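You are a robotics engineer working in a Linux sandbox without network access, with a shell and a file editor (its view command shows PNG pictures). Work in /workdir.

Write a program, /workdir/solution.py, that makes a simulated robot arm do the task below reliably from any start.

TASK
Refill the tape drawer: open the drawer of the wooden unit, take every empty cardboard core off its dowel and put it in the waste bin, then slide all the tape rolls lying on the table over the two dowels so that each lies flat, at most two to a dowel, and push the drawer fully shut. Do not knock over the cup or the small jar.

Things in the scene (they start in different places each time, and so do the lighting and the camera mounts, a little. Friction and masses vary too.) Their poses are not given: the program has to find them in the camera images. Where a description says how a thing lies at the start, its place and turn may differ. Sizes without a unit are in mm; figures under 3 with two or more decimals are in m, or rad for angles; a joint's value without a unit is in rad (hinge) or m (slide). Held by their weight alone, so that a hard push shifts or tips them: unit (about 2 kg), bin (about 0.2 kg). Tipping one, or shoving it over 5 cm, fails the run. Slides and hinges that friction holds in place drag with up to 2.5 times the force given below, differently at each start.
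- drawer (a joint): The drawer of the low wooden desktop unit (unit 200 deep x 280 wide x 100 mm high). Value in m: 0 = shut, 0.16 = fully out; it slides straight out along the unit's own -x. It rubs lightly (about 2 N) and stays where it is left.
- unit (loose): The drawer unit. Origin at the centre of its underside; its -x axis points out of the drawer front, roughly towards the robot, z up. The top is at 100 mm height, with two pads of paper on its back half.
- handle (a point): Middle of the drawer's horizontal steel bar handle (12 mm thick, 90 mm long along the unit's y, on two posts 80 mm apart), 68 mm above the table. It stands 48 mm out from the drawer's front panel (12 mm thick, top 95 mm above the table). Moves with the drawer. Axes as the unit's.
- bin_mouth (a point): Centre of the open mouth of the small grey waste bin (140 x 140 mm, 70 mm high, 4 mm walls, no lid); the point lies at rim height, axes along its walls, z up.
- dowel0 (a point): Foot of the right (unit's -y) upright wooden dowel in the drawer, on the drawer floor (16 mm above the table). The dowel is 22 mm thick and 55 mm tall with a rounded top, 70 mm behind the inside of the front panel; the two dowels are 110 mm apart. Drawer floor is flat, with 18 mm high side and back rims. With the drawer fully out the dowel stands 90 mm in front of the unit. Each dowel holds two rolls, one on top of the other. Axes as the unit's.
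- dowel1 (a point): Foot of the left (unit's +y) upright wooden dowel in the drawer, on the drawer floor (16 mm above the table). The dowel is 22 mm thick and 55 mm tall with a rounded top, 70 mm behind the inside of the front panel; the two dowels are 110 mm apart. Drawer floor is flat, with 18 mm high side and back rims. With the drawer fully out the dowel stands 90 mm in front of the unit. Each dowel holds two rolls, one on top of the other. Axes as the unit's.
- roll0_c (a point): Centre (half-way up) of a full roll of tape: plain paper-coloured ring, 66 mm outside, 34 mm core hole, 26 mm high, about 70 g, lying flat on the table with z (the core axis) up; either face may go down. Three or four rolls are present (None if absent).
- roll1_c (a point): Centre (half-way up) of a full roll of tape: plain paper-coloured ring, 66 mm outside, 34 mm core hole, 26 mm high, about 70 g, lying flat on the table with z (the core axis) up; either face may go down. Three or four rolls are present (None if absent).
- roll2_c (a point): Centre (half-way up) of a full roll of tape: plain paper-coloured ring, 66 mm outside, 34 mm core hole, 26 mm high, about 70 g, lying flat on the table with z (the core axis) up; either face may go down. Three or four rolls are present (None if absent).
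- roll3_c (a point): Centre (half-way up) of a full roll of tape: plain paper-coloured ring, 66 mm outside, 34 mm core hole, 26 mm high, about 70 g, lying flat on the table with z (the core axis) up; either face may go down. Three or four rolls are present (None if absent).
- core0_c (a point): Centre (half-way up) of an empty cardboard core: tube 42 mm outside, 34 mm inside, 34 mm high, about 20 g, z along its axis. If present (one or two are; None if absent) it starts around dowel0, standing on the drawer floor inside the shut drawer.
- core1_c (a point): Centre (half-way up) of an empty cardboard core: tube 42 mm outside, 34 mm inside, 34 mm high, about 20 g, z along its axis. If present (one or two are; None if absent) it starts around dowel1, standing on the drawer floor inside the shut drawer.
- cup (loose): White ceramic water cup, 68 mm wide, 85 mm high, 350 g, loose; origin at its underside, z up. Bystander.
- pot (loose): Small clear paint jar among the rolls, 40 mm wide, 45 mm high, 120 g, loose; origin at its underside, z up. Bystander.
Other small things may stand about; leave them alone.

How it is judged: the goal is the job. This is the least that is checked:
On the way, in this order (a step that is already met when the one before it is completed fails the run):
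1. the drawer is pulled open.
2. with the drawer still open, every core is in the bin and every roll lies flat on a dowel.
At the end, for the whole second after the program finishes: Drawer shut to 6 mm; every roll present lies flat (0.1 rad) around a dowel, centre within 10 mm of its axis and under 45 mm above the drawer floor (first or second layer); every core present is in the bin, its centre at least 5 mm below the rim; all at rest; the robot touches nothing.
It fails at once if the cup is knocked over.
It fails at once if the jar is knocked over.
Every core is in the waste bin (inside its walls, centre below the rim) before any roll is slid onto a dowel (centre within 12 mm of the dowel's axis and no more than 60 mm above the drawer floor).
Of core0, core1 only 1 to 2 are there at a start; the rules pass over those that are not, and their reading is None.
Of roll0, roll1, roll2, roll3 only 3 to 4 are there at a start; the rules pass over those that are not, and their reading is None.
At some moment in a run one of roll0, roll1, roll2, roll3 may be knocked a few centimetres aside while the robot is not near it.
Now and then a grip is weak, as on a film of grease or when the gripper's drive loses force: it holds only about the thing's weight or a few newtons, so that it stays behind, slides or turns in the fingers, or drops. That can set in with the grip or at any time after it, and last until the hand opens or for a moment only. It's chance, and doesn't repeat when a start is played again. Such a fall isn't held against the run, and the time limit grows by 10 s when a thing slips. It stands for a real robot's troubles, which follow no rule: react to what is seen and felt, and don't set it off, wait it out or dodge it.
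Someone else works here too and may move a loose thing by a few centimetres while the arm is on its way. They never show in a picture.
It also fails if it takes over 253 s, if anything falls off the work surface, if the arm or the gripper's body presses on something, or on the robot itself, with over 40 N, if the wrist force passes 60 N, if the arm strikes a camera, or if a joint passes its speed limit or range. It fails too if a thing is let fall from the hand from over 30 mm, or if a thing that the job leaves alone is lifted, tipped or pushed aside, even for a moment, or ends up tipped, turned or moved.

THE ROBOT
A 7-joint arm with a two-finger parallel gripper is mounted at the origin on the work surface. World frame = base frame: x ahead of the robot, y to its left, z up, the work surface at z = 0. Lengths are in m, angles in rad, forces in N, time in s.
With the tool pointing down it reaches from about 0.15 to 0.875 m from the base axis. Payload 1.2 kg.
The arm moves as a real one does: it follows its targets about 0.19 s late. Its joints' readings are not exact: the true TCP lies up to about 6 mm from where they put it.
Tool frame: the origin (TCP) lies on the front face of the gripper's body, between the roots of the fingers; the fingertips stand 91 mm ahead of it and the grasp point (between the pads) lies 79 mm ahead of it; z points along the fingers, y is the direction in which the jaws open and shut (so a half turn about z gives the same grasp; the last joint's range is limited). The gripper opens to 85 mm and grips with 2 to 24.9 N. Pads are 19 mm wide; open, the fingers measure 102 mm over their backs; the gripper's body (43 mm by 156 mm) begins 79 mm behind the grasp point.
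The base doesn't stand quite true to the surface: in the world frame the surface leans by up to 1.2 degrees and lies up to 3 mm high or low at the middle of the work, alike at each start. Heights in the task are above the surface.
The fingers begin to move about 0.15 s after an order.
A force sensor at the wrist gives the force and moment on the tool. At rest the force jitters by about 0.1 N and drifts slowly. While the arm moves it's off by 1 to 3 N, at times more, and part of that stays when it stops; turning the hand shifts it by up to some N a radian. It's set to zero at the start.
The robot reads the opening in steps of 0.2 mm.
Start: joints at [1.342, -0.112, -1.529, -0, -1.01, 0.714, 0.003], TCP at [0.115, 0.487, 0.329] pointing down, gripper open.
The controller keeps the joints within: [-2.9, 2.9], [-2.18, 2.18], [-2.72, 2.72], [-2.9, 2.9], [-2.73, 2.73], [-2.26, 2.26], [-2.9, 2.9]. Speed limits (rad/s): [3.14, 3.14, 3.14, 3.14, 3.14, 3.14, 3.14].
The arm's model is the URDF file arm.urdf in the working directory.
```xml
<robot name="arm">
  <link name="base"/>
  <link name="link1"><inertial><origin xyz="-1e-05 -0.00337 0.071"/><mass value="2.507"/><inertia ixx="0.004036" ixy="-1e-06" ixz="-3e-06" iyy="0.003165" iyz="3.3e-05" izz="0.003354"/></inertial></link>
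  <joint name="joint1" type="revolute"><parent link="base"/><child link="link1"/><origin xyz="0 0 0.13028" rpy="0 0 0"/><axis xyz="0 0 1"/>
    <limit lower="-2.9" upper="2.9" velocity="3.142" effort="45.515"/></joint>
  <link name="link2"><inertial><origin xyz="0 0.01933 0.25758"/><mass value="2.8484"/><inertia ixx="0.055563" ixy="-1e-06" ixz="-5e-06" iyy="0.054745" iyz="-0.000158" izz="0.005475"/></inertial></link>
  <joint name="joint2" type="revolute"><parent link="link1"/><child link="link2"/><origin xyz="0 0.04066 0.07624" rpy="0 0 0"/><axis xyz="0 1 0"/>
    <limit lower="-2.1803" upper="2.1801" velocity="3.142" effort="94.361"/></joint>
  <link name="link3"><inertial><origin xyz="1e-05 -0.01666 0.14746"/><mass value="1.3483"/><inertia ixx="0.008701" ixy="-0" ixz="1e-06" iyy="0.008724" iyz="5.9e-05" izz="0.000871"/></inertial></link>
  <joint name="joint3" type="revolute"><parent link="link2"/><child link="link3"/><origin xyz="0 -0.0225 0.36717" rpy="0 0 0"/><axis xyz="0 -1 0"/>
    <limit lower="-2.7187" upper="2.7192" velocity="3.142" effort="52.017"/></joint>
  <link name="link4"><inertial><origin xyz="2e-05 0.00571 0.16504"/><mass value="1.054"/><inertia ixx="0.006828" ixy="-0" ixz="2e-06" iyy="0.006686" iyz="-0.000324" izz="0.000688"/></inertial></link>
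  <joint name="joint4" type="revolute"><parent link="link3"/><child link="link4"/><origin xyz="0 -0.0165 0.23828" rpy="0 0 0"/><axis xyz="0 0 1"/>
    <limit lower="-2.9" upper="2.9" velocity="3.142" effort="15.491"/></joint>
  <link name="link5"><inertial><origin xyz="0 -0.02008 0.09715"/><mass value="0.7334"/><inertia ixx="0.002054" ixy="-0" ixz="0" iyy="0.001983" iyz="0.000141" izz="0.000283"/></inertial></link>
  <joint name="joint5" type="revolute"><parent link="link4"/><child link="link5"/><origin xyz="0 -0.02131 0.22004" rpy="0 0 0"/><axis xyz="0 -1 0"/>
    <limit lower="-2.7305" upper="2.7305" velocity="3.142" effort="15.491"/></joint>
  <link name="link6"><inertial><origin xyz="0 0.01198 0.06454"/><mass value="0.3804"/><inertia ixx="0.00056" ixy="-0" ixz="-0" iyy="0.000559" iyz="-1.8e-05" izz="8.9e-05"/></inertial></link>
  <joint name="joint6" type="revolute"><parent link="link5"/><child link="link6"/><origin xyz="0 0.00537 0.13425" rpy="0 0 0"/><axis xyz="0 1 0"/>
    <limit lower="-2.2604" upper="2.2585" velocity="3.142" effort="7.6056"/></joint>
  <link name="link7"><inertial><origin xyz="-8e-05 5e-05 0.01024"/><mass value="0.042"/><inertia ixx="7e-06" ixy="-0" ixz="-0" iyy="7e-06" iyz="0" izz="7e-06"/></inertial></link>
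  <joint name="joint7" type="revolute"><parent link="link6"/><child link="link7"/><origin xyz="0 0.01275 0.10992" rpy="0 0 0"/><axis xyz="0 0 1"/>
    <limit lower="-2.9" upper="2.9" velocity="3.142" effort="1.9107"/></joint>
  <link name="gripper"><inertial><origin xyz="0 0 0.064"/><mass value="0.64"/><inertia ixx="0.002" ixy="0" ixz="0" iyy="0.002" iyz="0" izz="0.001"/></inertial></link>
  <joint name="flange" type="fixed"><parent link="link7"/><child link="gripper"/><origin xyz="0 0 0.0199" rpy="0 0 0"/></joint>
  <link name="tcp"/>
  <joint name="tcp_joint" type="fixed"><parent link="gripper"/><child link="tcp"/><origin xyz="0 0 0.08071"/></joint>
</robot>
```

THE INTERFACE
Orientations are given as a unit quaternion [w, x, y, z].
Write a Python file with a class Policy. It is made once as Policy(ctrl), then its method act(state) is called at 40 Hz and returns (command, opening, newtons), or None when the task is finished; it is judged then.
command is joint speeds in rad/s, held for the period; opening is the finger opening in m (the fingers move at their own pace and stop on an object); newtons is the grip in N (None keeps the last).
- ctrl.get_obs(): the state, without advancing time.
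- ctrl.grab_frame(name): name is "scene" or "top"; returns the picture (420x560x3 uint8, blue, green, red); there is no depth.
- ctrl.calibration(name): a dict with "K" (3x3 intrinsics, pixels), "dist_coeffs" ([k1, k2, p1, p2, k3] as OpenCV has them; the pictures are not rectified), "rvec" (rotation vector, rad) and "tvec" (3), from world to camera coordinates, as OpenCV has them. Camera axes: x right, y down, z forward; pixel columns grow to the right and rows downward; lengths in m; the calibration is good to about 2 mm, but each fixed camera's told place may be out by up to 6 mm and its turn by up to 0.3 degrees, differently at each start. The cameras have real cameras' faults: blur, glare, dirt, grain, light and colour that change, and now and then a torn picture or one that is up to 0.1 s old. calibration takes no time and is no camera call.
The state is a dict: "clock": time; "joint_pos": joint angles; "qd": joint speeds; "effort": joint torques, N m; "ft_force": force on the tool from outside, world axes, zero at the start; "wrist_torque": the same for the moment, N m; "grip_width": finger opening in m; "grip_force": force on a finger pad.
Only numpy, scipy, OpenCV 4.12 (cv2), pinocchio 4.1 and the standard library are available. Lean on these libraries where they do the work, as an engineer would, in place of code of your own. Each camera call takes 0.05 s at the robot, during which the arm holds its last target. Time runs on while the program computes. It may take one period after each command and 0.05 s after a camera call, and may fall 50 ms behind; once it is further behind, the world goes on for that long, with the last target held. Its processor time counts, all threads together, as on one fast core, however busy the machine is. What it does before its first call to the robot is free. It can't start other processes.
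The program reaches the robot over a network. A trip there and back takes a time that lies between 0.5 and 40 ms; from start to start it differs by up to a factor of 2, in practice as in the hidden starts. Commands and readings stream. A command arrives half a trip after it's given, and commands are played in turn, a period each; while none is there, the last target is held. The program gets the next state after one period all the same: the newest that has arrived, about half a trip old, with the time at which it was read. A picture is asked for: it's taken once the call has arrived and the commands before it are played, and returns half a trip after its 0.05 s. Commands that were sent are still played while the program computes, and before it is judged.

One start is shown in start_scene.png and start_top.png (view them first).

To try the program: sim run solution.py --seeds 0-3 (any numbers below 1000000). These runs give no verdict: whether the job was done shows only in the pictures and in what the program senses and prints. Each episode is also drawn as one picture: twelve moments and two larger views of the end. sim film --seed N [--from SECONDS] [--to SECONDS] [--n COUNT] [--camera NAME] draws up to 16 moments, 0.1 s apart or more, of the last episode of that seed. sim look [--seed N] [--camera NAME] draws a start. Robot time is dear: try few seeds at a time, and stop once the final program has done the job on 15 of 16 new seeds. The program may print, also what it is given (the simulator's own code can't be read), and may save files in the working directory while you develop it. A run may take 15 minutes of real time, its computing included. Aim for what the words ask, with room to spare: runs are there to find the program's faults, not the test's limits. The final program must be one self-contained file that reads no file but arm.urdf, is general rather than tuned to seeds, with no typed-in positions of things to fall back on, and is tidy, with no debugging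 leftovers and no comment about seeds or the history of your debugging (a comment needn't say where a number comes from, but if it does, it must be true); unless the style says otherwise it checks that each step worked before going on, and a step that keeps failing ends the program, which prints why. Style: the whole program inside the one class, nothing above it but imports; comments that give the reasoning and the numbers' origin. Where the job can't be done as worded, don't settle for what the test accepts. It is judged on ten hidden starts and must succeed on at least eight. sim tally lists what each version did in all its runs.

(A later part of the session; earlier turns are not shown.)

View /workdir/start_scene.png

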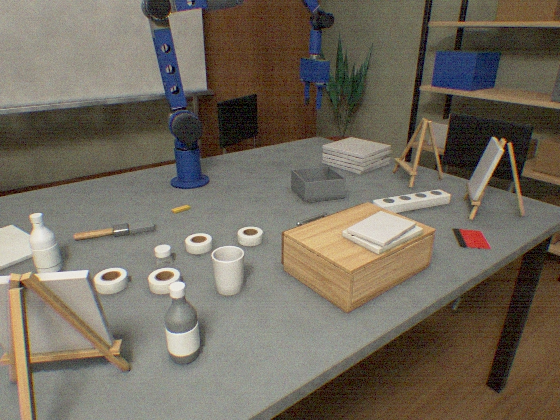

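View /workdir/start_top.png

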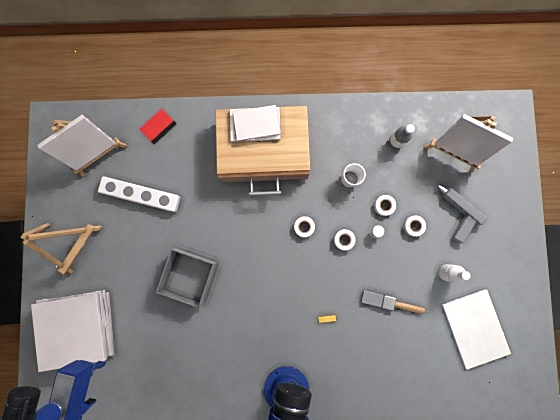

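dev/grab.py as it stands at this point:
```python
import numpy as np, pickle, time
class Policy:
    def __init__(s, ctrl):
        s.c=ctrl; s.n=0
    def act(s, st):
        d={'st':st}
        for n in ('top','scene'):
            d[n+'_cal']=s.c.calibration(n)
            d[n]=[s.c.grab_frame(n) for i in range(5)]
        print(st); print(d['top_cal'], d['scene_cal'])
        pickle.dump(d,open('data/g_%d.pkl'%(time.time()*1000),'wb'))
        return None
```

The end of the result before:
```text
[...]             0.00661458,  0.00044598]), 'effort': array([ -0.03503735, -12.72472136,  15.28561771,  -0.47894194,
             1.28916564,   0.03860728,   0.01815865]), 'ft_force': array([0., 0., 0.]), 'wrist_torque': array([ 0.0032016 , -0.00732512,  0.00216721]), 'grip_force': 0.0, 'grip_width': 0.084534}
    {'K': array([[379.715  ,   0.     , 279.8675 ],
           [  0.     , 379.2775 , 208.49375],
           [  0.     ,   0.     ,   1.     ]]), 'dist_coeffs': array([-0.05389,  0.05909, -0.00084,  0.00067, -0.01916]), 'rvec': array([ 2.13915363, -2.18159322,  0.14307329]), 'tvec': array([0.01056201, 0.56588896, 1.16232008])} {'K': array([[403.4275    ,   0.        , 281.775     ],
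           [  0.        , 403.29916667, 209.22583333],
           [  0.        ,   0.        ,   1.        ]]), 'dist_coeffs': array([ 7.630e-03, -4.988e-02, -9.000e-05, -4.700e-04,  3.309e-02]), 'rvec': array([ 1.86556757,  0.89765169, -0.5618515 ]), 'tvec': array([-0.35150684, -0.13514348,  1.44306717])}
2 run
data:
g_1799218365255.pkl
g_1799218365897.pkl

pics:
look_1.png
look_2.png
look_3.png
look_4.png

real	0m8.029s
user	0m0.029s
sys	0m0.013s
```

```bash
cd /workdir; python3 -c "
import cv2,numpy as np
a=[cv2.imread('pics/look_%d.png'%i) for i in range(1,5)]
print([x.shape for x in a])
cv2.imwrite('pics/m.png',np.vstack([np.hstack(a[:2]),np.hstack(a[2:])]))
import pickle,glob
d=pickle.load(open(sorted(glob.glob('data/g_*'))[0],'rb'))
for n in ('top','scene'):
  cv2.imwrite('pics/%s.png'%n,cv2.resize(np.mean(d[n],0).astype('uint8'),None,fx=3,fy=3,interpolation=cv2.INTER_CUBIC))
  R=cv2.Rodrigues(d[n+'_cal']['rvec'])[0];print(-R.T@d[n+'_cal']['tvec'])
"
```

View /workdir/pics/m.png

View /workdir/pics/top.png

View /workdir/pics/scene.png

```text
[(420, 560, 3), (420, 560, 3), (420, 560, 3), (420, 560, 3)]
[0.41705891 0.0098893  1.22363962]
[ 1.27971657 -0.57169553  0.50966008]
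```

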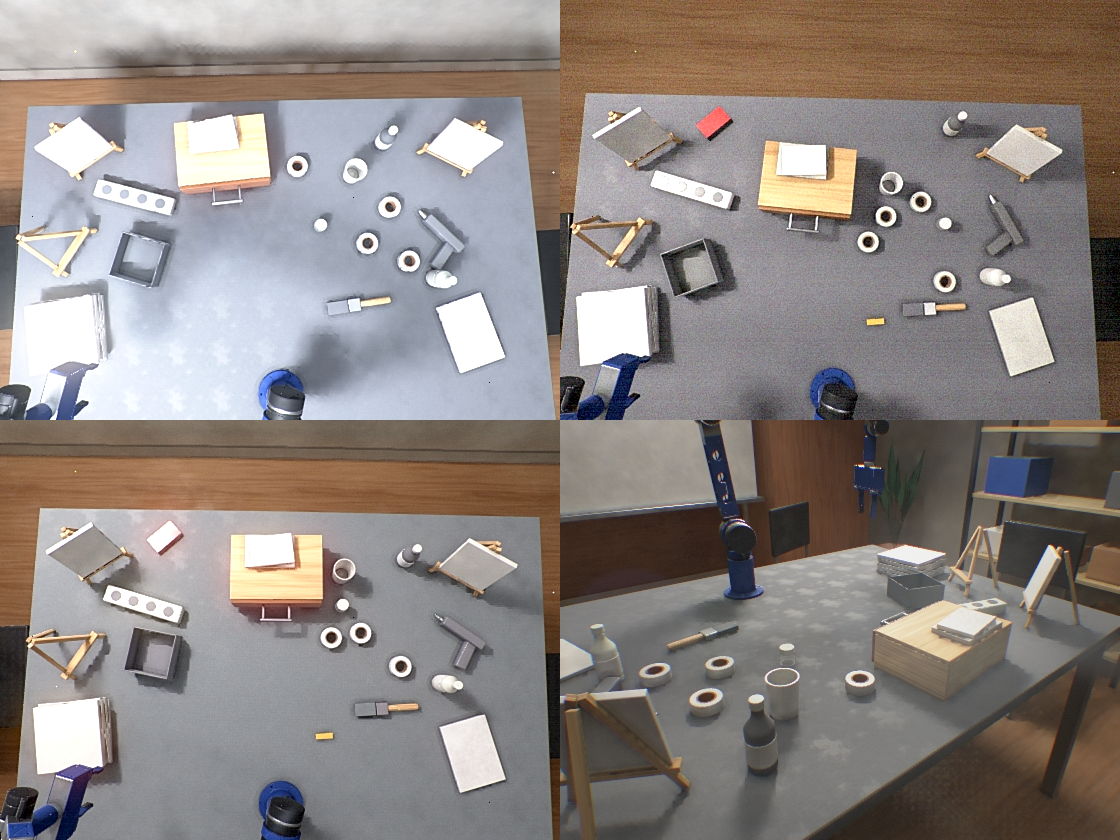

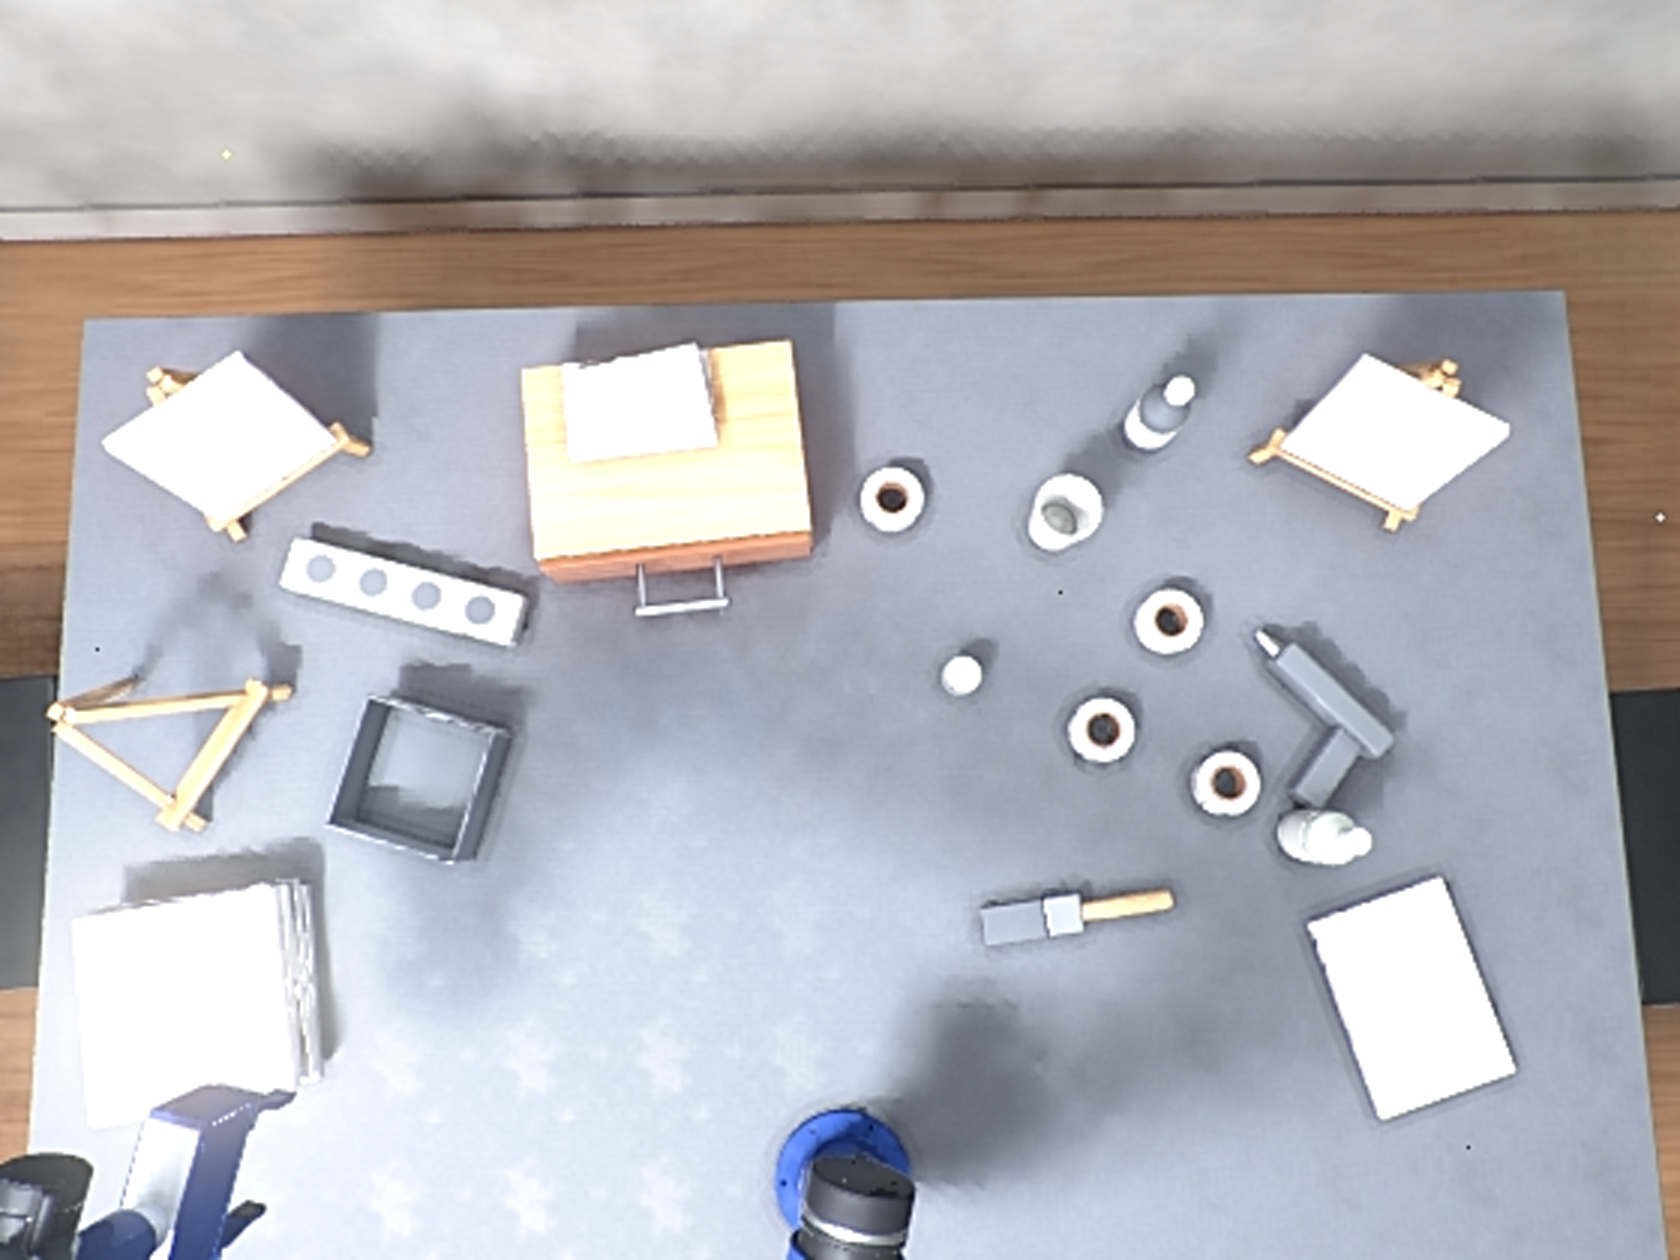

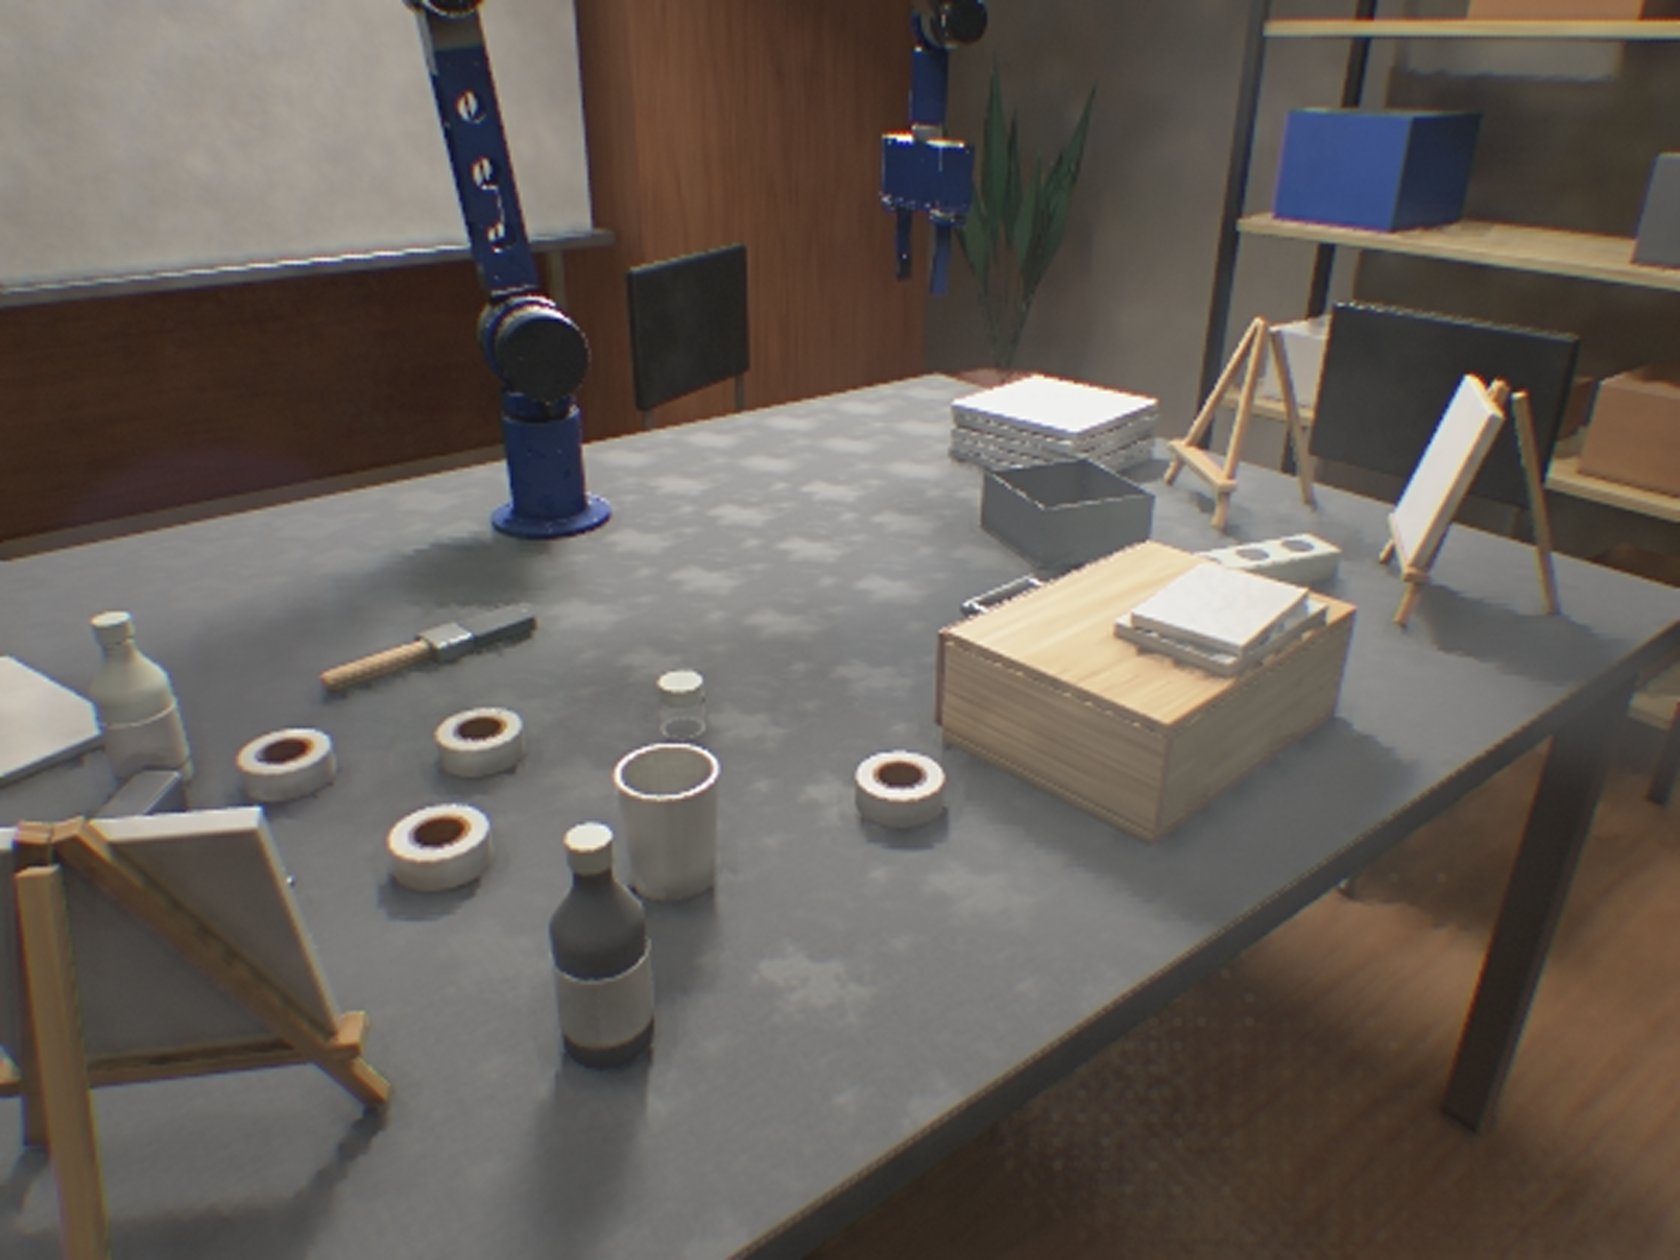

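```bash
cd /workdir; rm data/*; cat > dev/grab.py <<'E'
import numpy as np, pickle, time, os
class Policy:
    def __init__(s, ctrl):
        s.c=ctrl; s.n=0
    def act(s, st):
        d={'st':st}
        for n in ('top','scene'):
            d[n+'_cal']=s.c.calibration(n)
            d[n]=[s.c.grab_frame(n) for i in range(3)]
        f='data/g_%d.pkl'%(time.time()*1e6)
        print('FILE',f)
        pickle.dump(d,open(f,'wb'))
        return None
E
sim run dev/grab.py --seeds 0-23 > out.txt; python3 - <<'E'
import re,os,pickle,cv2,numpy as np
t=open('out.txt').read()
for s,f in re.findall(r'seed (\d+):.*?FILE (\S+)',t,re.S): os.rename(f,'data/s%02d.pkl'%int(s))
for k in range(2):
  ims=[]
  for i in range(12*k,12*k+12):
    d=pickle.load(open('data/s%02d.pkl'%i,'rb')); im=d['top'][0][60:400].copy(); cv2.putText(im,str(i),(5,20),0,.7,(0,0,255),2); ims.append(im)
  cv2.imwrite('pics/m%d.png'%k,np.vstack([np.hstack(ims[j:j+3]) for j in range(0,12,3)]))
E
head -12 out.txt
```

View /workdir/pics/m0.png

View /workdir/pics/m1.png

```text
seed 0: ran (1.61 s)
  peaks (forces smoothed over 0.04 s; joint_speed as a share of its limit): {'wrist_N': 0.23, 'joint_speed': 0.01}
  printed:
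    FILE data/g_1799218497288181.pkl
seed 1: ran (1.61 s)
  peaks (forces smoothed over 0.04 s; joint_speed as a share of its limit): {'wrist_N': 0.23, 'joint_speed': 0.01}
  printed:
    FILE data/g_1799218497819715.pkl
seed 2: ran (1.61 s)
  peaks (forces smoothed over 0.04 s; joint_speed as a share of its limit): {'wrist_N': 0.23, 'joint_speed': 0.01}
  printed:
    FILE data/g_1799218498722843.pkl
```

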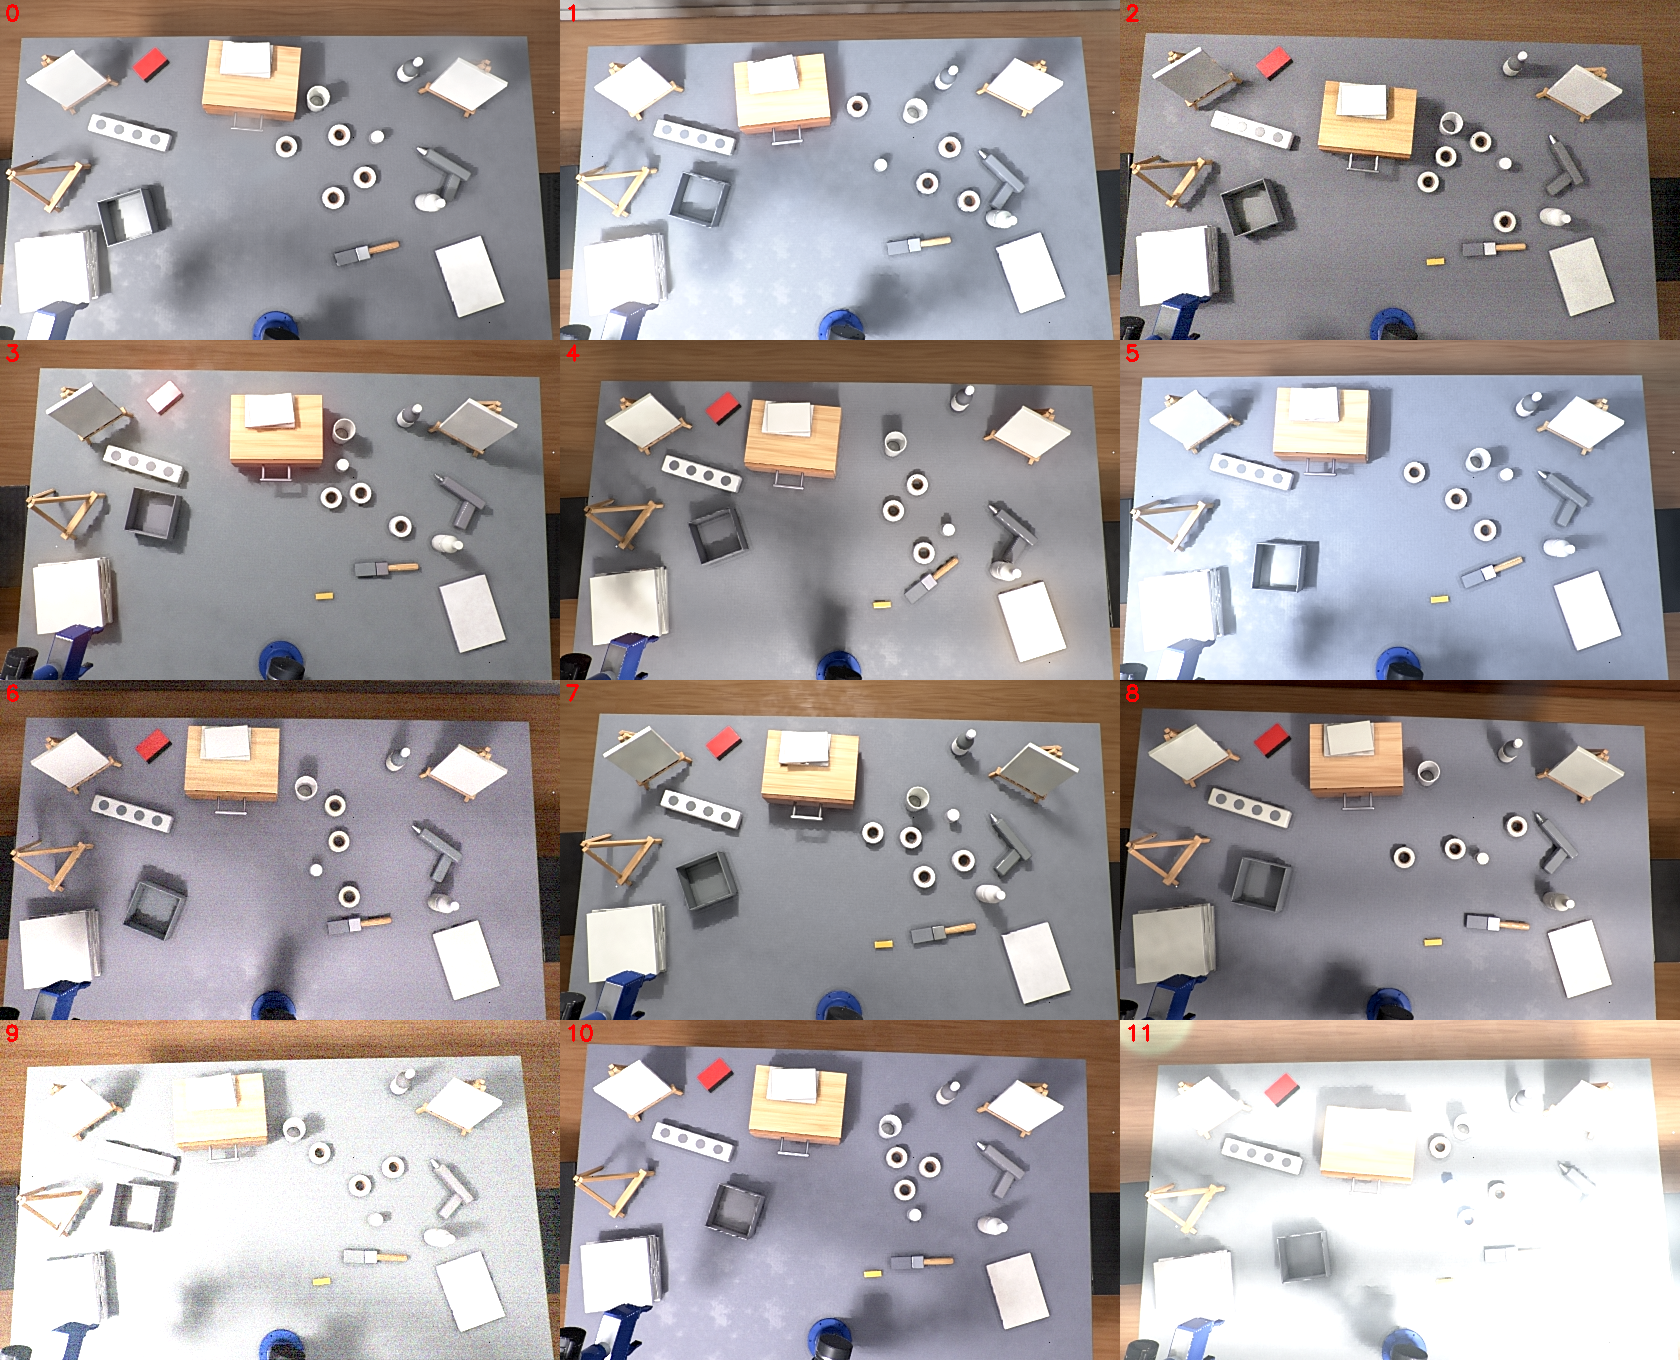

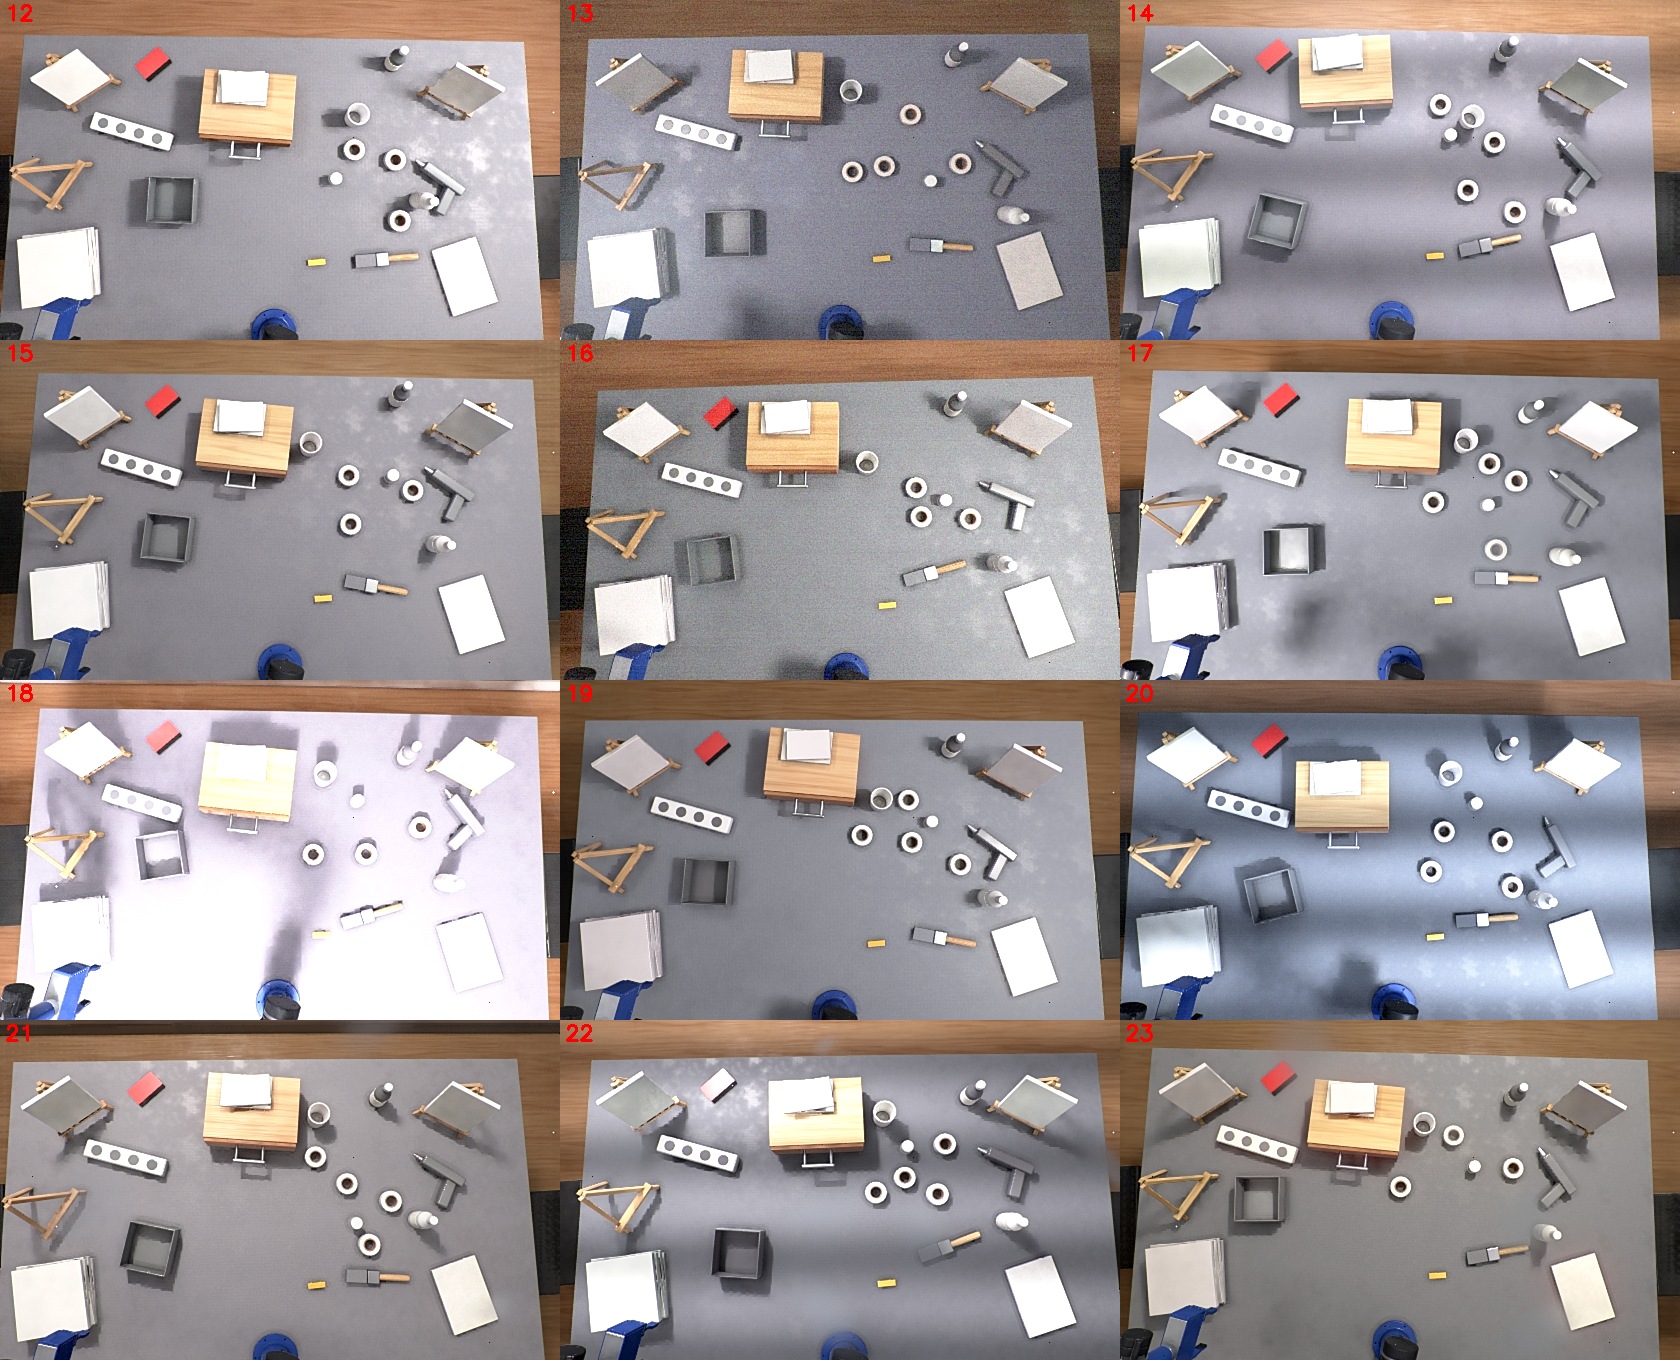

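```bash
cd /workdir; python3 - <<'E'
import re,os,pickle,cv2,numpy as np
for k in range(2):
  ims=[]
  for i in range(12*k,12*k+12):
    d=pickle.load(open('data/s%02d.pkl'%i,'rb')); im=d['scene'][0][80:400].copy(); cv2.putText(im,str(i),(5,20),0,.7,(0,0,255),2); ims.append(im)
  cv2.imwrite('pics/m%d.png'%k,np.vstack([np.hstack(ims[j:j+3]) for j in range(0,12,3)]))
r=[]
for i in (11,9,20):
  d=pickle.load(open('data/s%02d.pkl'%i,'rb')); r.append(np.hstack([cv2.resize(x[80:340,120:480],None,fx=1.6,fy=1.6) for x in d['top']]))
cv2.imwrite('pics/m.png',np.vstack(r))
E
```

View /workdir/pics/m0.png

View /workdir/pics/m1.png

View /workdir/pics/m.png

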